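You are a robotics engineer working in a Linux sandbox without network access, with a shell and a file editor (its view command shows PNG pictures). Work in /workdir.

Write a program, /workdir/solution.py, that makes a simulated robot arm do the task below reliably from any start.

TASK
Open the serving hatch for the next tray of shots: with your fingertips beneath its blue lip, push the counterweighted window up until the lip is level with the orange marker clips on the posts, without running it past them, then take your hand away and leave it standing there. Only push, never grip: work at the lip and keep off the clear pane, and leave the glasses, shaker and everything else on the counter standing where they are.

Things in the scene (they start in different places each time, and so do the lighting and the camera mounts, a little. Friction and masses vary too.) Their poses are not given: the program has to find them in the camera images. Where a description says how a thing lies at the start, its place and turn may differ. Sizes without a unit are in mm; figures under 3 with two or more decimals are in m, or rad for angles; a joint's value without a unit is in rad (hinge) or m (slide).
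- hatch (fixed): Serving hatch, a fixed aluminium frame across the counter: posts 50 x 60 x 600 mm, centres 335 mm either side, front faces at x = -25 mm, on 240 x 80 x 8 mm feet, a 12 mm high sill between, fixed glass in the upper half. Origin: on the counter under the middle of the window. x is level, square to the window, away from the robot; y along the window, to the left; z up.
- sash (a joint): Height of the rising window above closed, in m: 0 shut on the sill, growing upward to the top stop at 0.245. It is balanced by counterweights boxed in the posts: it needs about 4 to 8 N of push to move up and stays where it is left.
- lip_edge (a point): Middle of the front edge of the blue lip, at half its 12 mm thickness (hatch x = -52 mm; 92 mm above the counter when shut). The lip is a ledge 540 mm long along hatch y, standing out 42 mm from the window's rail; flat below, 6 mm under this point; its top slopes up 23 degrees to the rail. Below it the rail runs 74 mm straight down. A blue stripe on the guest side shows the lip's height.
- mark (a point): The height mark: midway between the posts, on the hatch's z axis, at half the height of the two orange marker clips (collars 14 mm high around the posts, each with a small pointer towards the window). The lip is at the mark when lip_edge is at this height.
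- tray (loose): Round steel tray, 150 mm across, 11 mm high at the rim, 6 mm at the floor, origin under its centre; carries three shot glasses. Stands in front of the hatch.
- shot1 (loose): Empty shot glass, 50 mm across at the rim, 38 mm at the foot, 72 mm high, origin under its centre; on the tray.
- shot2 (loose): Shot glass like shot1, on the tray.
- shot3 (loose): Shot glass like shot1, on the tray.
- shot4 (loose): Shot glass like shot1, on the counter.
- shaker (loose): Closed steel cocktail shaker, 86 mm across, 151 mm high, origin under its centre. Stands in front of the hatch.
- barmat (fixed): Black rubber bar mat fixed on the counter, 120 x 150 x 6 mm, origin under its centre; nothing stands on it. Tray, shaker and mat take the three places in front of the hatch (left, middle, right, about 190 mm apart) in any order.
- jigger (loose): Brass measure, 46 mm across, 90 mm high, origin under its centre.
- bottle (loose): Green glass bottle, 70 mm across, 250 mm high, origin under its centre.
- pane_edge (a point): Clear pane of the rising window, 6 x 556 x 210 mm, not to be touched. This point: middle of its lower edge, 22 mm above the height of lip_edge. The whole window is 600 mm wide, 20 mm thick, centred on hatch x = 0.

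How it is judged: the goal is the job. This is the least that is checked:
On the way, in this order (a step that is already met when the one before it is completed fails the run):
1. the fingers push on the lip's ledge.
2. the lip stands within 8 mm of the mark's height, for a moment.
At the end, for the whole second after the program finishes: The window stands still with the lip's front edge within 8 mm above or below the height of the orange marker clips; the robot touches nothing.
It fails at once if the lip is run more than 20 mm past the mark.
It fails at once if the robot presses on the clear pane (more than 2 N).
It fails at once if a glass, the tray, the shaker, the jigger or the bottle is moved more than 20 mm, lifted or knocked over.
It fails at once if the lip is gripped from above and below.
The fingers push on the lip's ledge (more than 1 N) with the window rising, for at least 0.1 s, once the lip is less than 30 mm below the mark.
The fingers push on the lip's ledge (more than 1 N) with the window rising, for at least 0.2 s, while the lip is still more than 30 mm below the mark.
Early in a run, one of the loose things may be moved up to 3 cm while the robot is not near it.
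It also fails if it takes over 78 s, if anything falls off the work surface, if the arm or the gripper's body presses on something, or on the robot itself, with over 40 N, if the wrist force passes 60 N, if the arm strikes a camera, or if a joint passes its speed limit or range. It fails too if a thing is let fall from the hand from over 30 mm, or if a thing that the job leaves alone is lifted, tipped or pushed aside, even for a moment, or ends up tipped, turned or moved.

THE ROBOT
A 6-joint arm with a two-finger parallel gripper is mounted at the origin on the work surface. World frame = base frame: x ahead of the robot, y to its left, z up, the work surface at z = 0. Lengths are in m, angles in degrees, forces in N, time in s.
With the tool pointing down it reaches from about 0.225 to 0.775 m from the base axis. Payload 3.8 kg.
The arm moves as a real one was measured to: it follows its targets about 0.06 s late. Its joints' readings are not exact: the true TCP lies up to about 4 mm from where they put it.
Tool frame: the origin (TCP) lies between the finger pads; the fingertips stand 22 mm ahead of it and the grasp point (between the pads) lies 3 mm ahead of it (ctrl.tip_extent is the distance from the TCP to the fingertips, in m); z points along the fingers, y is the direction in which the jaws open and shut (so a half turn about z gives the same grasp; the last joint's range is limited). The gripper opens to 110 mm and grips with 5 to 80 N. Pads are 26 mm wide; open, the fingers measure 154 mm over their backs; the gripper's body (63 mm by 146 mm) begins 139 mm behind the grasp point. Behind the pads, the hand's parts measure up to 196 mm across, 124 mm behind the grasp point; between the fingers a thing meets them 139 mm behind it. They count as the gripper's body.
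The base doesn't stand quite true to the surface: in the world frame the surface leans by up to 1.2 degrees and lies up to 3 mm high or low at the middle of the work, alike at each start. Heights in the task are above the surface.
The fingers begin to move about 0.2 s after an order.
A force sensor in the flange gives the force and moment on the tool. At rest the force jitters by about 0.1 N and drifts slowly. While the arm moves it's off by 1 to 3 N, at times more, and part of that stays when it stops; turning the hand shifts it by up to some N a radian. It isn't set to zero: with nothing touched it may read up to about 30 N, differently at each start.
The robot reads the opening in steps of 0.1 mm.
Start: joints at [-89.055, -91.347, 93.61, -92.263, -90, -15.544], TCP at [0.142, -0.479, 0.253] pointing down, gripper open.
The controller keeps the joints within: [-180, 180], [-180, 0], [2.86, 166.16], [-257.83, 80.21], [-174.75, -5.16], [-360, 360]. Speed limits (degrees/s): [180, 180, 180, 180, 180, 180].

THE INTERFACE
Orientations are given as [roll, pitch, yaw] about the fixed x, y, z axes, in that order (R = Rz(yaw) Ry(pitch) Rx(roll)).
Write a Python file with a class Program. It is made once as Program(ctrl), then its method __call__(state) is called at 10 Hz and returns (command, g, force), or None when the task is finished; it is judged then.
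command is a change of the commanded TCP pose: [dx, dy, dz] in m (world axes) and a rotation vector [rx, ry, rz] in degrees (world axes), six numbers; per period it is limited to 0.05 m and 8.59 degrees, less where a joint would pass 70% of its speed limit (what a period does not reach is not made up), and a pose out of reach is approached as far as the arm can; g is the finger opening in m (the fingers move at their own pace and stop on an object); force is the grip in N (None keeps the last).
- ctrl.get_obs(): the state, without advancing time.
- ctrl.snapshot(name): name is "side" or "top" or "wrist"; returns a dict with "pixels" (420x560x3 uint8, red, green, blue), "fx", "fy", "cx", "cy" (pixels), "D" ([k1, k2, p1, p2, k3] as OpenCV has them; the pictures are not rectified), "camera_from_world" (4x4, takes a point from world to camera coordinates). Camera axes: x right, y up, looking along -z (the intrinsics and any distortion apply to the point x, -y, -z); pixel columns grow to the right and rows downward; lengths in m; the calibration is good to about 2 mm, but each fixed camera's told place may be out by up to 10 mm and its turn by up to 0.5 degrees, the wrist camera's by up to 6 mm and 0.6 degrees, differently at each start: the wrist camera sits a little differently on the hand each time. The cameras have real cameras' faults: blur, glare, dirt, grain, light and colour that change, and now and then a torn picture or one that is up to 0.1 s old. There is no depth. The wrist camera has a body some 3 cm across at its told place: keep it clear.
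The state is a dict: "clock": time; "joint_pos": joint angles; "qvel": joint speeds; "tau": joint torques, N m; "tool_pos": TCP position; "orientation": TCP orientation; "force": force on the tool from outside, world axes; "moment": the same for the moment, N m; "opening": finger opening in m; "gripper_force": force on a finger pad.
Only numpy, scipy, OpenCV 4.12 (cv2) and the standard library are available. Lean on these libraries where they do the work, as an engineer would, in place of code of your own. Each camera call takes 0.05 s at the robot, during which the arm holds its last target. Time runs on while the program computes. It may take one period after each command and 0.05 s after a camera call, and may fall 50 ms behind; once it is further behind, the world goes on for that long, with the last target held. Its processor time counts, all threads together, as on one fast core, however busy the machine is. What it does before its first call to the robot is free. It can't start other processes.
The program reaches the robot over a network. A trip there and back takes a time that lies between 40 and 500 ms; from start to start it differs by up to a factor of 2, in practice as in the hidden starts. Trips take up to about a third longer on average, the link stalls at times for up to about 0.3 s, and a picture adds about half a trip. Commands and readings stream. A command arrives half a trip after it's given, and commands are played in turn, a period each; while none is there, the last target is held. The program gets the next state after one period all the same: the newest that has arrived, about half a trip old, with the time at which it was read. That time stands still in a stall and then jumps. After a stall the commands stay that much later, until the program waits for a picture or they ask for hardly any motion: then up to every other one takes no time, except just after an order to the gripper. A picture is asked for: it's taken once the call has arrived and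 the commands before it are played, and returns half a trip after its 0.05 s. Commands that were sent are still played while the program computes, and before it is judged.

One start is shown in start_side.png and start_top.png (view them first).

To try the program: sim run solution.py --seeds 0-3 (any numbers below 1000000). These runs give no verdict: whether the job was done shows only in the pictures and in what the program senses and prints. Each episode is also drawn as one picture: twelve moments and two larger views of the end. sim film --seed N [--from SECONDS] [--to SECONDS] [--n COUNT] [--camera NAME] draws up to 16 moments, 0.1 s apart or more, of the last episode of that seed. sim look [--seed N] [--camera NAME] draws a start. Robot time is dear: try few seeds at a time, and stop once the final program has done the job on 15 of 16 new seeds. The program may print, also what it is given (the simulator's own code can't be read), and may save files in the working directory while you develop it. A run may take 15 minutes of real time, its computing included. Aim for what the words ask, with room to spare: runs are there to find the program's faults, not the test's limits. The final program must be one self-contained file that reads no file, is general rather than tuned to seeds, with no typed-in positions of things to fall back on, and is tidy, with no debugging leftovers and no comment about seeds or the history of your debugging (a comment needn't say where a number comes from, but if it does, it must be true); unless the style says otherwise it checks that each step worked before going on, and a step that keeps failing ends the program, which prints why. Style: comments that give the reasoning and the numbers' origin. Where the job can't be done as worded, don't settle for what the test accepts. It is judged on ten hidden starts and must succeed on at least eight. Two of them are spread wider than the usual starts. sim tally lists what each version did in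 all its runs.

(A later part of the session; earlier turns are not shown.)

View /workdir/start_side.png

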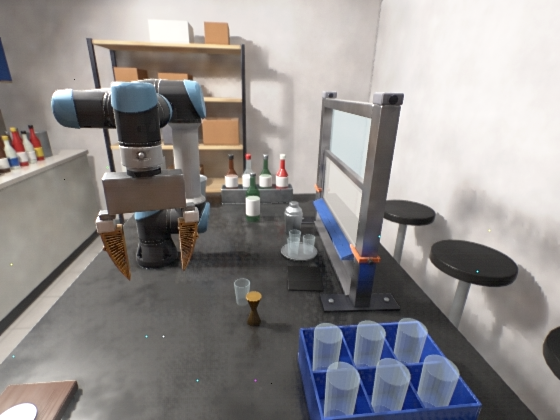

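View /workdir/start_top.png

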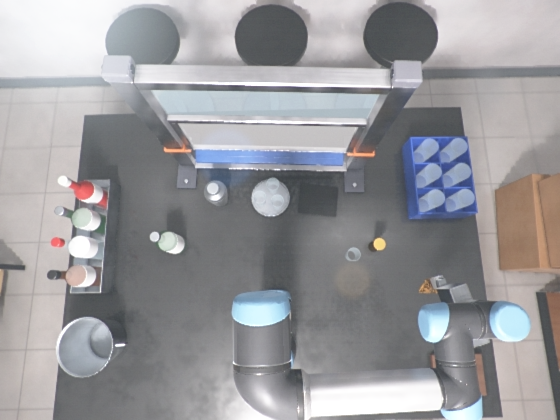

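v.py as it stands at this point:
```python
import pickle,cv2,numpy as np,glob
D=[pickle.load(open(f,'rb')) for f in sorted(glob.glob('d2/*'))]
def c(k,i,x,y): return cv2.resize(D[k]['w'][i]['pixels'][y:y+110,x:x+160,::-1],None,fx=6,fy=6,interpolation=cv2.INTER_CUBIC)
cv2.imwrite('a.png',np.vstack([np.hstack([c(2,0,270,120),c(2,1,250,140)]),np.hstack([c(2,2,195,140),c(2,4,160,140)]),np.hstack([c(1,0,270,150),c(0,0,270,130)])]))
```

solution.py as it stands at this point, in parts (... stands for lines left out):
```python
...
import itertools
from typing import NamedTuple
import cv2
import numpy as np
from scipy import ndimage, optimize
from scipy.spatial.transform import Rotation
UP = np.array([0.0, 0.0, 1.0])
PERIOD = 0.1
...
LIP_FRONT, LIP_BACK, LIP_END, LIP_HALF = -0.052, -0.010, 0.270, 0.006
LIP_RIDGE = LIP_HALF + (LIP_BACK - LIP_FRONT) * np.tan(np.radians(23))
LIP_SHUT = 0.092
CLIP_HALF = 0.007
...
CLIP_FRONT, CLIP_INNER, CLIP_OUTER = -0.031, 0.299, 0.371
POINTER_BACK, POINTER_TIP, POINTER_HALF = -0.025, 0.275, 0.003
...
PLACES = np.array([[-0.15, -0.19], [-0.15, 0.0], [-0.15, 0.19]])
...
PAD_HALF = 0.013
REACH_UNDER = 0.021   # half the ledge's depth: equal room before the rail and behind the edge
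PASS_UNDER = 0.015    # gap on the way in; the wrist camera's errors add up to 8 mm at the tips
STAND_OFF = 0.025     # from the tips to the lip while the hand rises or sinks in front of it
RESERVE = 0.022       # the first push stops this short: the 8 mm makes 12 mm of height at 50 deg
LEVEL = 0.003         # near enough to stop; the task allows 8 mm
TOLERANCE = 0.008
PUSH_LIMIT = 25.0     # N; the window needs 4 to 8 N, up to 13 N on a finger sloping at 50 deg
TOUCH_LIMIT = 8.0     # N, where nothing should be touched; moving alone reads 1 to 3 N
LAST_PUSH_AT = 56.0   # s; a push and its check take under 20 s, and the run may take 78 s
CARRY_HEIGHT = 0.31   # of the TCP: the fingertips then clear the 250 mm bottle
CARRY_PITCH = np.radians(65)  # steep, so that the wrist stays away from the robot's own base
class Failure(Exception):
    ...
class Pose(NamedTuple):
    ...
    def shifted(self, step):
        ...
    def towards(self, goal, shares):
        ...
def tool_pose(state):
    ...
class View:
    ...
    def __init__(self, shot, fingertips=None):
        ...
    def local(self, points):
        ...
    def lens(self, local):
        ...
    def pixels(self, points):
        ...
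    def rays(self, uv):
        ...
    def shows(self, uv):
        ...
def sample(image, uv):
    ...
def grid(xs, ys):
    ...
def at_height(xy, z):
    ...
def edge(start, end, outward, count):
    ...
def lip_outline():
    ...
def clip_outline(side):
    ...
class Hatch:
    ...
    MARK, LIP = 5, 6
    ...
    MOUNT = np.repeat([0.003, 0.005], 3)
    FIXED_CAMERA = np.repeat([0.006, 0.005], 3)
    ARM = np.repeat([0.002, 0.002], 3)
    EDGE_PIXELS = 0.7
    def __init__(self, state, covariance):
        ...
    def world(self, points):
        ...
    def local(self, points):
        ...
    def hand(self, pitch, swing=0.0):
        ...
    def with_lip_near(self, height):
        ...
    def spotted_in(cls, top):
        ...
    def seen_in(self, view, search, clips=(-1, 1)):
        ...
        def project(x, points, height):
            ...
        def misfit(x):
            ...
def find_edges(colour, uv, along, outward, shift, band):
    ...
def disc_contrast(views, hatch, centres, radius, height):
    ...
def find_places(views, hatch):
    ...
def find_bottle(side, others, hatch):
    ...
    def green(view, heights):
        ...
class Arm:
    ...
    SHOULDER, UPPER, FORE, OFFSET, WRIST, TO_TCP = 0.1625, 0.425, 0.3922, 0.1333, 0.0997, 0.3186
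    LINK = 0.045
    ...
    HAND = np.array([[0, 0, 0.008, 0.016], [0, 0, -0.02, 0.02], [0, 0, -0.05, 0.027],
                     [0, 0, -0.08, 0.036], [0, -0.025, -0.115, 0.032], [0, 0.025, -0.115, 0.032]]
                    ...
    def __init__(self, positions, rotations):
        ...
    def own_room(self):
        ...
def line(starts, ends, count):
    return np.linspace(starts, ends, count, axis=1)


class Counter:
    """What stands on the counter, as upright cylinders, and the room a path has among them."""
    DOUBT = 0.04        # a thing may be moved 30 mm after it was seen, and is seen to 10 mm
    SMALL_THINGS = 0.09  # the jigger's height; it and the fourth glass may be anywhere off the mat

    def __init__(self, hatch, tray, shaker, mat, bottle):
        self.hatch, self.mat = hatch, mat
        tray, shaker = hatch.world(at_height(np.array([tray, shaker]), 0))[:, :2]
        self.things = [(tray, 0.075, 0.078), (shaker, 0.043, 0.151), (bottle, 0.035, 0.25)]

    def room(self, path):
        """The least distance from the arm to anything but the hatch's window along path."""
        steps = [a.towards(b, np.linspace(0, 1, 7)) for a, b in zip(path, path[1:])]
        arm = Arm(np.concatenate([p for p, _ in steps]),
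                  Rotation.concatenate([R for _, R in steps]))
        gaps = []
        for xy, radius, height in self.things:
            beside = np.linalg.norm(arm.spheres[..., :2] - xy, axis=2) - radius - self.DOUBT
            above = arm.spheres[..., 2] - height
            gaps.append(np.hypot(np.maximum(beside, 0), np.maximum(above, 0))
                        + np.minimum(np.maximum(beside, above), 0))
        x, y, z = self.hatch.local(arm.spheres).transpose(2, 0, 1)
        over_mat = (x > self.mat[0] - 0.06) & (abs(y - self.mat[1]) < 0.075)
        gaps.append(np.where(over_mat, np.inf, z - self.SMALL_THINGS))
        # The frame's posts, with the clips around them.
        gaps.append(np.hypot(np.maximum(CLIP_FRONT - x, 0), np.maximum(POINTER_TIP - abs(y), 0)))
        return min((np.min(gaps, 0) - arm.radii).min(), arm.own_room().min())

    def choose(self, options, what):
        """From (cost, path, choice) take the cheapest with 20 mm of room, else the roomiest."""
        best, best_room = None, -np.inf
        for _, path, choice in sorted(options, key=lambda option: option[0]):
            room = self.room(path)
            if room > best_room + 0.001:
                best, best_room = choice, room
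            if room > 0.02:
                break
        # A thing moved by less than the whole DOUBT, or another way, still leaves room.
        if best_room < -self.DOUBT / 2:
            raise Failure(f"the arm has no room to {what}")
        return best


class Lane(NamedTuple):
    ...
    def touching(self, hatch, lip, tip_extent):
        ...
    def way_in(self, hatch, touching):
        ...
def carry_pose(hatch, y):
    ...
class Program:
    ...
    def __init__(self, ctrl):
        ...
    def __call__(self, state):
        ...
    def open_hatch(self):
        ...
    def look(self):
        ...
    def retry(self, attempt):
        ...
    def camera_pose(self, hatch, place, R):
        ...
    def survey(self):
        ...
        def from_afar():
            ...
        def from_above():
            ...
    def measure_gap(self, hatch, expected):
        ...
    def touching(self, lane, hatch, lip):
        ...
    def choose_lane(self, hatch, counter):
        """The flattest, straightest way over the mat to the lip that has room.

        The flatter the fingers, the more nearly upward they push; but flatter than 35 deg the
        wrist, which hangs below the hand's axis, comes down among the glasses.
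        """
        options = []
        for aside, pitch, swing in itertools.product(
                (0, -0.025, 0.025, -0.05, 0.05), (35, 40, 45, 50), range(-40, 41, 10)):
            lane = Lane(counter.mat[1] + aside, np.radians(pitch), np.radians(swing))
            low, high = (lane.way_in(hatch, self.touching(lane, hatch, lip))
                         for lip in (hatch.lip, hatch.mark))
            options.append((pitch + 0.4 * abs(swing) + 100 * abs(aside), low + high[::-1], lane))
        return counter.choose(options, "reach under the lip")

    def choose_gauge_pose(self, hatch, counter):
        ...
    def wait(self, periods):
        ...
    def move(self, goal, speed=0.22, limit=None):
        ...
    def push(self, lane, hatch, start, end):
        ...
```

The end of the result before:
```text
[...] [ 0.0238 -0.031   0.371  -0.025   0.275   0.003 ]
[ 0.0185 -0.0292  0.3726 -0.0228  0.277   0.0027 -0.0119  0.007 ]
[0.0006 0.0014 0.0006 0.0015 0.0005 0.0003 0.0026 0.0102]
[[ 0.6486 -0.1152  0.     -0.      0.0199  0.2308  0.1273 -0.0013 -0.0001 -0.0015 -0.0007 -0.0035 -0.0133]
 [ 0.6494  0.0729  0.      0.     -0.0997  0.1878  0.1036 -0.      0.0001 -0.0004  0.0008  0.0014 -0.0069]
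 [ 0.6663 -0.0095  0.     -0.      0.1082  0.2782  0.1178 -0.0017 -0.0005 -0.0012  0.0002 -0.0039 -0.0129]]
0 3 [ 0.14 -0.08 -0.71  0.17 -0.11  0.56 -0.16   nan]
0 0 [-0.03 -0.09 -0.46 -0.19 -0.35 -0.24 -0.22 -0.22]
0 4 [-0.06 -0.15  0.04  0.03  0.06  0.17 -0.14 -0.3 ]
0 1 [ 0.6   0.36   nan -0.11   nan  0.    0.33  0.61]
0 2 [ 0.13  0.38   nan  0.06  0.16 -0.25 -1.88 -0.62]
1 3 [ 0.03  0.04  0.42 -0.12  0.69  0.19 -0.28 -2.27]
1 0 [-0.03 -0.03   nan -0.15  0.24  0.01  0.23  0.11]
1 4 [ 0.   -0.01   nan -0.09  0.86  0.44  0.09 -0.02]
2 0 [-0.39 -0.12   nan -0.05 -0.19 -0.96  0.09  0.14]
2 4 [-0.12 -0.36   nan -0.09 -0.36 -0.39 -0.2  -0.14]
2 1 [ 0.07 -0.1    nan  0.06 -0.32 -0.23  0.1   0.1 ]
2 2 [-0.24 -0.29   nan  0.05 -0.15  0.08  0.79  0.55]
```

```bash
cd /workdir; cat > tp.py <<'E'
from solution import *
import time
class C: tip_extent=.022
P=Program(C());P.camera_on_tool=np.array([-.0688,.0183,-.1991])
rng=np.random.default_rng(0);n=0
for k in range(150):
    h=Hatch(np.r_[rng.uniform(.54,.73),rng.uniform(-.17,.17),0,0,rng.uniform(-.2,.2),rng.uniform(.17,.31),rng.uniform(.092,.13),np.zeros(6)],np.eye(13))
    t,s,m=PLACES[rng.permutation(3)];b=np.array([rng.uniform(.33,.45),rng.uniform(.29,.43)])
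    if np.linalg.norm(h.local(np.r_[b,0])[:2]-PLACES[2])<.14: continue
    c=Counter(h,t+rng.uniform(-.015,.015,2),s+rng.uniform(-.015,.015,2),m,b);t0=time.process_time()
    try:
        l=P.choose_lane(h,c);g=P.choose_gauge_pose(h,c);dt=time.process_time()-t0
        lo,hi=(l.way_in(h,P.touching(l,h,z)) for z in (h.lip,h.mark))
        ov=P.camera_pose(h,[-.22,0,h.mark+.45],h.hand(np.radians(78)))
        st=Pose(np.array([.142,-.479,.31]),Rotation.from_euler('xyz',[180,0,106.5],degrees=True))
        r=[c.room(lo+hi[::-1]),c.room([carry_pose(h,-.3),g]),c.room([st,ov,lo[0],carry_pose(h,-.3)])]
        gp=np.degrees(np.arcsin(-g.R.as_matrix()[2,2]))
        if min(r)<.015 or k<25: print(k,h.state[[0,1,4,5,6]].round(2),'mat',m[1],'sh',s[1],'bot',h.local(np.r_[b,0])[:2].round(2),'lane',round(l.y,3),np.degrees(l[1:]).round(),'g',round(gp),np.round(r,3),round(dt,2))
    except Failure as e: print(k,h.state[[0,1,4,5,6]].round(2),m[1],s[1],h.local(np.r_[b,0])[:2].round(2),e)
E
python3 tp.py
```

```text
0 [ 0.66 -0.08 -0.18  0.17  0.12] mat 0.19 sh 0.0 bot [-0.34  0.42] lane 0.19 [35.  0.] g 35 [0.038 0.063 0.08 ] 0.07
1 [ 0.7  -0.16  0.09  0.19  0.12] mat 0.19 sh 0.0 bot [-0.29  0.54] lane 0.19 [35.  0.] g 35 [0.02 0.08 0.08] 0.07
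2 [ 0.66 -0.04  0.2   0.31  0.12] mat 0.19 sh -0.19 bot [-0.16  0.42] lane 0.19 [35.  0.] g 35 [0.049 0.08  0.08 ] 0.09
5 [ 0.71 -0.15 -0.07  0.19  0.11] mat 0.0 sh -0.19 bot [-0.4   0.47] lane 0.0 [35.  0.] g 35 [0.025 0.037 0.08 ] 0.09
6 [ 0.67 -0.1   0.18  0.22  0.1 ] mat -0.19 sh 0.0 bot [-0.14  0.49] lane -0.19 [35.  0.] g 35 [0.021 0.08  0.08 ] 0.09
7 [ 0.73  0.15 -0.02  0.28  0.11] mat -0.19 sh 0.19 bot [-0.31  0.19] lane -0.19 [35.  0.] g 35 [0.042 0.08  0.08 ] 0.07
10 [ 0.64 -0.02  0.17  0.18  0.12] mat -0.19 sh 0.19 bot [-0.23  0.46] lane -0.19 [35.  0.] g 35 [0.057 0.067 0.08 ] 0.08
13 [ 0.65 -0.07 -0.03  0.28  0.12] mat 0.19 sh 0.0 bot [-0.29  0.43] lane 0.19 [35.  0.] g 35 [0.021 0.08  0.08 ] 0.07
14 [ 0.71 -0.16  0.13  0.23  0.12] mat 0.0 sh 0.19 bot [-0.3   0.58] lane -0.025 [35.  0.] g 35 [0.036 0.08  0.08 ] 0.08
15 [ 0.7  -0.15 -0.05  0.23  0.11] mat 0.0 sh -0.19 bot [-0.3   0.47] lane 0.0 [35.  0.] g 35 [0.022 0.072 0.08 ] 0.06
19 [ 0.73  0.02 -0.2   0.28  0.13] mat 0.19 sh 0.0 bot [-0.41  0.22] lane 0.19 [ 50. -30.] g 35 [0.015 0.08  0.08 ] 0.84
20 [ 0.72 -0.15 -0.    0.27  0.1 ] mat -0.19 sh 0.19 bot [-0.39  0.54] lane -0.19 [35.  0.] g 35 [0.033 0.08  0.08 ] 0.09
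21 [0.71 0.09 0.17 0.19 0.09] mat 0.0 sh 0.19 bot [-0.23  0.33] lane -0.025 [35.  0.] g 35 [0.024 0.079 0.08 ] 0.07
22 [ 0.68 -0.01  0.    0.28  0.1 ] mat 0.19 sh -0.19 bot [-0.32  0.42] lane 0.19 [35.  0.] g 35 [0.025 0.08  0.08 ] 0.07
23 [ 0.69 -0.01  0.13  0.25  0.12] mat 0.19 sh -0.19 bot [-0.3   0.45] lane 0.19 [35.  0.] g 35 [0.046 0.08  0.08 ] 0.06
24 [ 0.63 -0.03  0.15  0.18  0.12] mat 0.19 sh -0.19 bot [-0.15  0.39] lane 0.19 [35.  0.] g 35 [0.034 0.035 0.08 ] 0.07
44 [0.61 0.04 0.04 0.22 0.1 ] mat 0.19 sh 0.0 bot [-0.2   0.34] lane 0.165 [35.  0.] g 35 [0.001 0.08  0.08 ] 0.96
71 [ 0.67  0.07 -0.05  0.2   0.11] mat 0.19 sh 0.0 bot [-0.23  0.33] lane 0.165 [50.  0.] g 35 [-0.007  0.08   0.08 ] 0.75
74 [0.62 0.11 0.16 0.2  0.09] mat 0.19 sh 0.0 bot [-0.24  0.3 ] lane 0.19 [50. 10.] g 35 [-0.018  0.08   0.08 ] 0.75
77 [ 0.64  0.07 -0.02  0.28  0.12] mat 0.19 sh 0.0 bot [-0.29  0.22] lane 0.215 [ 50. -40.] g 35 [-0.018  0.08   0.08 ] 0.67
112 [ 0.59 -0.    0.11  0.27  0.12] mat 0.19 sh 0.0 bot [-0.18  0.34] lane 0.19 [50. 10.] g 35 [0.013 0.08  0.08 ] 0.68
122 [ 0.67  0.14 -0.1   0.31  0.09] mat 0.19 sh -0.19 bot [-0.3   0.23] lane 0.165 [50. 20.] g 35 [-0.008  0.08   0.08 ] 0.64
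124 [ 0.71  0.13 -0.09  0.23  0.11] mat 0.19 sh 0.0 bot [-0.37  0.22] lane 0.24 [50. 20.] g 35 [0.008 0.08  0.08 ] 0.74
126 [ 0.61  0.03 -0.14  0.31  0.12] mat 0.19 sh 0.0 bot [-0.22  0.33] lane 0.19 [50. 10.] g 35 [0.003 0.08  0.08 ] 0.83
129 [ 0.62  0.06 -0.09  0.19  0.1 ] mat 0.19 sh 0.0 bot [-0.24  0.35] lane 0.14 [ 35. -10.] g 35 [0.001 0.08  0.08 ] 0.62
131 [ 0.69 -0.01  0.02  0.23  0.09] mat 0.19 sh 0.0 bot [-0.28  0.32] lane 0.24 [50. 20.] g 35 [-0.002  0.08   0.08 ] 0.65
```

```bash
cd /workdir; python3 - <<'E'
s=open('solution.py').read()
s=s.replace("""        self.things = [(tray, 0.075, 0.078), (shaker, 0.043, 0.151), (bottle, 0.035, 0.25)]
""","""        # Centre, radius, height. The cap's and the neck's sizes are read off the pictures.
        self.things = [(tray, 0.075, 0.078), (shaker, 0.043, 0.125), (shaker, 0.028, 0.151),
                       (bottle, 0.035, 0.18), (bottle, 0.018, 0.25)]
""")
a=s.index("        x, y, z = self.hatch.local(arm.spheres)");b=s.index("    def choose(self")
s=s[:a]+"""        x, y, z = self.hatch.local(arm.spheres).transpose(2, 0, 1)
        over_mat = (x > self.mat[0] - 0.06) & (abs(y - self.mat[1]) < 0.075)
        floor = z - np.where(over_mat, 0.006, self.SMALL_THINGS)
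        posts = np.hypot(np.maximum(CLIP_FRONT - x, 0), np.maximum(POINTER_TIP - abs(y), 0))
        if min((np.minimum(floor, posts) - arm.radii).min(), arm.own_room().min()) < self.FIRM:
            return -np.inf
        return (np.min(gaps, 0) - arm.radii).min()

"""+s[b:]
s=s.replace('''"""The least distance from the arm to anything but the hatch's window along path."""''','''"""The arm's least distance from the tall things along path; -inf if it is barred."""''')
s=s.replace("""    SMALL_THINGS = 0.09  # the jigger's height; it and the fourth glass may be anywhere off the mat
""","""    FIRM = 0.015        # kept from the counter, the posts and the arm itself
    SMALL_THINGS = 0.09  # the jigger's height; it and the fourth glass may be anywhere off the mat
""")
s=s.replace("""        # A thing moved by less than the whole DOUBT, or another way, still leaves room.
        if best_room < -self.DOUBT / 2:""","""        # In a tight spot the allowance for a later move may be eaten into, but no more.
        if best_room < -0.03:""")
s=s.replace("(0, -0.025, 0.025, -0.05, 0.05), (35, 40, 45, 50), range(-40, 41, 10))","(0, -0.025, 0.025, -0.05, 0.05), (35, 40, 45, 50, 55), range(-40, 41, 10))")
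open('solution.py','w').write(s)
E
python3 tp.py | tail -n +17
cat > hook.py <<'E'

import pickle, os
_Base = Program
class Spy:
    def __init__(s, c): s.c=c; s.tip_extent=c.tip_extent; s.log=[]
    def get_obs(s): return s.c.get_obs()
    def snapshot(s, n):
        r=s.c.snapshot(n); s.log.append((n,r,s.c.get_obs())); return r
np.set_printoptions(precision=4,suppress=True,linewidth=170)
_F=Failure.__init__
def _fi(s,*a): print('  fail:',*a); _F(s,*a)
Failure.__init__=_fi
class Program(_Base):
    def __init__(s,c): super().__init__(Spy(c)); s.tr=[]; s.info={}
    def choose_lane(s,h,c):
        l=super().choose_lane(h,c); s.info.update(h=h.state,cov=h.covariance); s.h=h; s.cn=c
        lo,hi=(l.way_in(h,s.touching(l,h,z)) for z in (h.lip,h.mark))
        print('hatch',h.state[:7],'mat',c.mat[1],'sh',h.local(np.r_[c.things[1][0],0])[:2],'bottle',h.local(np.r_[c.things[3][0],0])[:2],'lane',round(l.y,3),np.degrees(l[1:]),'room %.3f'%c.room(lo+hi[::-1])); return l
    def push(s,l,h,a,b):
        s.info.update(h=h.state,cov=h.covariance); s.h=h
        print('push t=%.1f lip %.4f rise %.4f'%(s.state['clock'],h.lip,b.p[2]-a.p[2])); yield from super().push(l,h,a,b)
    def open_hatch(s):
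        yield from super().open_hatch()
        if EXTRA:
            h=s.h
            for pitch,dist,sw in [(20,.28,20),(8,.28,30),(0,.28,30),(55,.3,0)]:
                R=h.hand(np.radians(pitch),np.radians(sw));sight=(h.R.inv()*R).apply(dist*UP)
                pose=s.camera_pose(h,[CLIP_FRONT,-CLIP_INNER,h.mark]-sight,R)
                if s.cn.room([s.target,pose])>0.01 and s.state['clock']<70:
                    yield from s.move(pose); yield from s.wait(3); s.look(); print('extra',pitch)
    def __call__(s,st):
        s.tr.append(np.r_[st['clock'],st['tool_pos'],st['force']])
        r=super().__call__(st)
        if r is None:
            s.ctrl.snapshot('side')
            pickle.dump(dict(log=s.ctrl.log,tr=np.array(s.tr),**s.info),open('/workdir/d3/%.4f.pkl'%s.ctrl.log[0][1]['camera_from_world'][0,3],'wb'))
            print('log %.4f'%s.ctrl.log[0][1]['camera_from_world'][0,3])
        return r
E
mkdir -p d3; (cat solution.py; echo EXTRA=True; cat hook.py) > dev.py; sim run dev.py --seeds 1-2
```

```text
44 [0.61 0.04 0.04 0.22 0.1 ] mat 0.19 sh 0.0 bot [-0.2   0.34] lane 0.165 [50.  0.] g 35 [0.013 0.121 0.126] 1.77
71 [ 0.67  0.07 -0.05  0.2   0.11] mat 0.19 sh 0.0 bot [-0.23  0.33] lane 0.165 [55.  0.] g 35 [0.008 0.103 0.128] 1.83
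74 [0.62 0.11 0.16 0.2  0.09] mat 0.19 sh 0.0 bot [-0.24  0.3 ] lane 0.19 [50. 10.] g 35 [-0.003  0.106  0.098] 1.71
77 [ 0.64  0.07 -0.02  0.28  0.12] mat 0.19 sh 0.0 bot [-0.29  0.22] lane 0.14 [55.  0.] g 35 [0.004 0.185 0.116] 1.82
122 [ 0.67  0.14 -0.1   0.31  0.09] mat 0.19 sh -0.19 bot [-0.3   0.23] lane 0.165 [50. 10.] g 35 [-0.011  0.141  0.121] 1.78
131 [ 0.69 -0.01  0.02  0.23  0.09] mat 0.19 sh 0.0 bot [-0.28  0.32] lane 0.14 [ 50. -10.] g 35 [0.013 0.136 0.136] 1.67
seed 1: ran (49.53 s, 0.42 s of it while the program computed)
  peaks (forces smoothed over 0.04 s; joint_speed as a share of its limit): {'wrist_N': 6.28, 'joint_speed': 0.38}
  printed:
    hatch [ 0.6678 -0.0005 -0.0001 -0.001   0.1207  0.2823  0.112 ] mat -0.19 sh [-0.156 -0.006] bottle [-0.184  0.41 ] lane -0.19 [35.  0.] room 0.023
    push t=9.8 lip 0.1125 rise 0.1486
    22.7 s: the lip is 27.6 mm below the mark.
    push t=24.9 lip 0.1125 rise 0.0276
    36.1 s: the lip is 0.3 mm below the mark.
    The hatch stands open at the mark and the hand is clear.
    extra 20
    extra 8
    extra 0
    extra 55
    log 0.0093
seed 2: ran (50.68 s, 0.42 s of it while the program computed)
  peaks (forces smoothed over 0.04 s; joint_speed as a share of its limit): {'wrist_N': 5.22, 'joint_speed': 0.38}
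  printed:
    hatch [ 0.6542  0.0743 -0.0084 -0.003  -0.0942  0.1953  0.1014] mat 0.0 sh [-0.144  0.196] bottle [-0.256  0.302] lane 0.0 [35.  0.] room 0.029
    push t=10.1 lip 0.0994 rise 0.0737
    22.9 s: the lip is 21.8 mm below the mark.
    push t=26.2 lip 0.0994 rise 0.0218
    39.5 s: the lip is 0.1 mm below the mark.
    The hatch stands open at the mark and the hand is clear.
    extra 20
    extra 8
    extra 55
    log 0.0240
seed 1 drawn, picture: /workdir/pics/film_13_1.png
seed 2 drawn, picture: /workdir/pics/film_13_2.png
2 run
```

View /workdir/pics/film_13_1.png

```bash
cd /workdir; cat > v.py <<'E'
import pickle,cv2,numpy as np,sys
np.set_printoptions(precision=3,suppress=True,linewidth=170)
d=pickle.load(open(f'd3/{sys.argv[1]}.pkl','rb'))
w=[s['pixels'][...,::-1] for n,s,o in d['log']][3:]
while len(w)%4: w.append(w[0]*0)
cv2.imwrite('a.png',np.vstack([np.hstack(w[i:i+4]) for i in range(0,len(w),4)]))
t=d['tr'];t[:,4:]-=t[0,4:]
print(t[(t[:,0]>9.5)&(t[:,0]<32)][::3])
E
python3 v.py 0.0093
```

View /workdir/a.png

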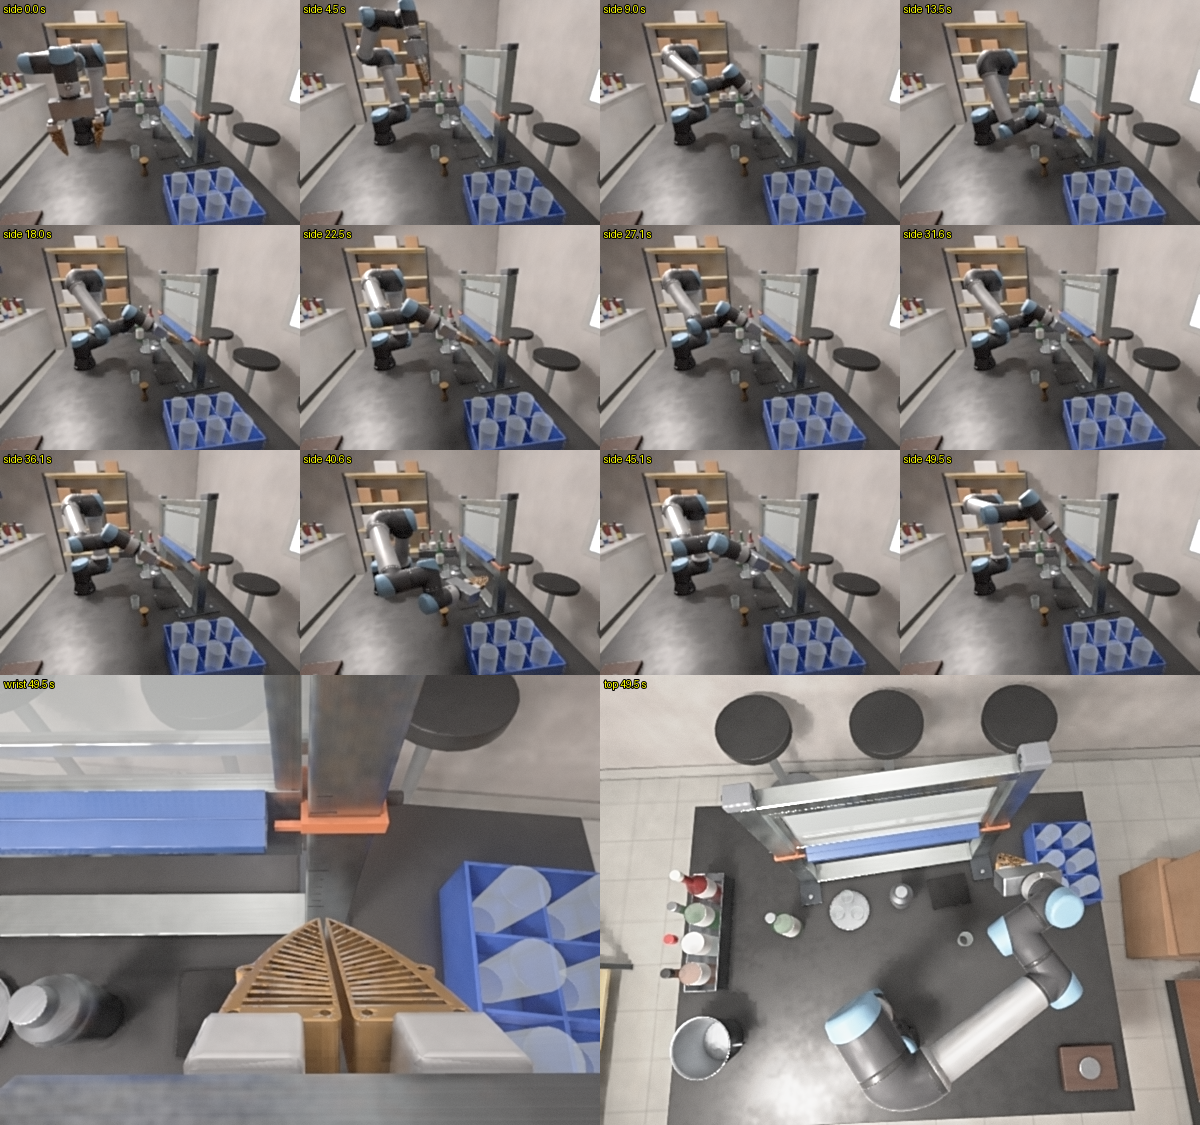

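```text
[[ 9.533  0.585 -0.202  0.14  -2.792  3.979  1.305]
 [10.525  0.589 -0.201  0.107 -2.627  3.474  1.462]
 [10.842  0.589 -0.202  0.107 -2.379  3.643  1.487]
 [11.133  0.59  -0.203  0.109 -2.205  3.993  1.509]
 [11.408  0.592 -0.203  0.107 -1.987  3.741  0.806]
 [11.742  0.601 -0.202  0.101 -1.992  3.244  1.726]
 [12.05   0.613 -0.201  0.093 -1.984  3.315  1.652]
 [12.325  0.623 -0.2    0.085 -1.887  3.317  1.513]
 [12.65   0.633 -0.199  0.079 -2.43   4.093  2.396]
 [12.867  0.635 -0.198  0.077 -2.408  3.755  1.548]
 [13.25   0.635 -0.198  0.08  -1.946  4.144  1.486]
 [13.542  0.635 -0.198  0.086 -2.123  3.843  1.128]
 [13.817  0.635 -0.198  0.096 -1.351  3.233  0.049]
 [14.125  0.635 -0.198  0.108 -2.911  3.547 -5.089]
 [14.442  0.635 -0.198  0.123 -3.741  3.806 -6.138]
 [14.742  0.635 -0.198  0.139 -3.33   2.991 -4.687]
 [15.025  0.635 -0.198  0.155 -3.081  2.361 -5.287]
 [15.333  0.635 -0.198  0.173 -3.166  3.143 -5.773]
 [15.65   0.635 -0.198  0.19  -3.699  3.549 -5.671]
 [15.95   0.635 -0.198  0.205 -3.084  3.204 -5.018]
 [16.233  0.635 -0.197  0.218 -3.436  3.974 -5.037]
 [16.55   0.635 -0.197  0.23  -3.545  3.862 -5.28 ]
 [16.783  0.635 -0.197  0.236 -3.372  3.645 -4.969]
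 [17.067  0.635 -0.197  0.241 -3.579  3.538 -4.989]
 [17.433  0.635 -0.197  0.243 -3.168  3.891 -4.269]
 [17.742  0.635 -0.197  0.237 -2.224  4.975  1.62 ]
 [17.992  0.635 -0.197  0.227 -2.267  3.767  1.054]
 [18.317  0.629 -0.198  0.229 -1.082  4.014  0.694]
 [18.642  0.609 -0.2    0.244 -1.359  3.303  1.724]
 [18.95   0.592 -0.202  0.255 -1.329  3.527  0.811]
 [19.233  0.588 -0.203  0.259 -0.95   2.954  0.356]
 [19.525  0.581 -0.204  0.273 -1.431  2.896  0.374]
 [19.825  0.571 -0.205  0.293  0.626  3.141  1.316]
 [20.075  0.564 -0.205  0.306 -1.059  3.913  1.219]
 [20.45   0.564 -0.219  0.311  0.826  5.291 -0.423]
 [20.733  0.57  -0.279  0.312 -0.072  3.933  1.248]
 [21.033  0.574 -0.314  0.311  0.134  3.983  1.16 ]
 [21.342  0.568 -0.32   0.303 -0.317  4.082  1.554]
 [21.65   0.558 -0.33   0.289 -1.148  4.238  1.709]
 [22.567  0.554 -0.334  0.284 -2.134  3.919  1.433]
 [23.442  0.554 -0.334  0.284 -2.139  3.683  1.358]
 [23.792  0.554 -0.333  0.284 -2.666  2.844  0.354]
 [24.083  0.562 -0.326  0.295  1.018  4.636  4.673]
 [24.4    0.571 -0.317  0.307 -0.559  3.255  0.165]
 [24.675  0.575 -0.312  0.312  0.179  3.502  0.492]
 [24.992  0.568 -0.259  0.311  1.489  2.966 -0.131]
 [25.3    0.562 -0.207  0.31   0.064  4.036  1.34 ]
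 [25.583  0.565 -0.205  0.304 -0.279  3.908  1.685]
 [25.883  0.574 -0.204  0.287 -0.617  4.156  1.172]
 [26.2    0.584 -0.203  0.268 -1.177  4.129  1.441]
 [26.5    0.589 -0.203  0.257 -2.33   3.705  1.03 ]
 [26.792  0.592 -0.202  0.255 -2.621  3.584  1.992]
 [27.092  0.601 -0.201  0.249 -2.653  3.772  1.735]
 [27.367  0.61  -0.2    0.243 -2.8    3.588  1.865]
 [27.692  0.623 -0.199  0.234 -2.201  3.485  2.028]
 [27.967  0.631 -0.198  0.228 -2.393  3.939  1.359]
 [28.275  0.635 -0.197  0.225 -1.982  3.318  1.4  ]
 [28.6    0.635 -0.197  0.228 -1.963  3.148  1.334]
 [28.833  0.635 -0.197  0.232 -1.889  3.851  0.78 ]
 [29.117  0.635 -0.197  0.238 -1.473  4.148  0.599]
 [29.492  0.635 -0.197  0.247 -3.251  3.669 -4.971]
 [29.775  0.635 -0.197  0.255 -4.021  3.803 -4.793]
 [30.058  0.635 -0.197  0.261 -2.941  3.769 -4.293]
 [30.383  0.635 -0.197  0.267 -2.965  4.288 -4.447]
 [30.675  0.635 -0.197  0.27  -2.754  4.305 -4.665]
 [30.942  0.635 -0.197  0.27  -3.051  4.356 -4.593]
 [31.25   0.635 -0.197  0.262 -1.862  4.108  2.097]
 [31.592  0.634 -0.197  0.253 -1.958  3.817  1.484]
 [31.842  0.626 -0.198  0.259 -1.458  3.529  1.451]]
```

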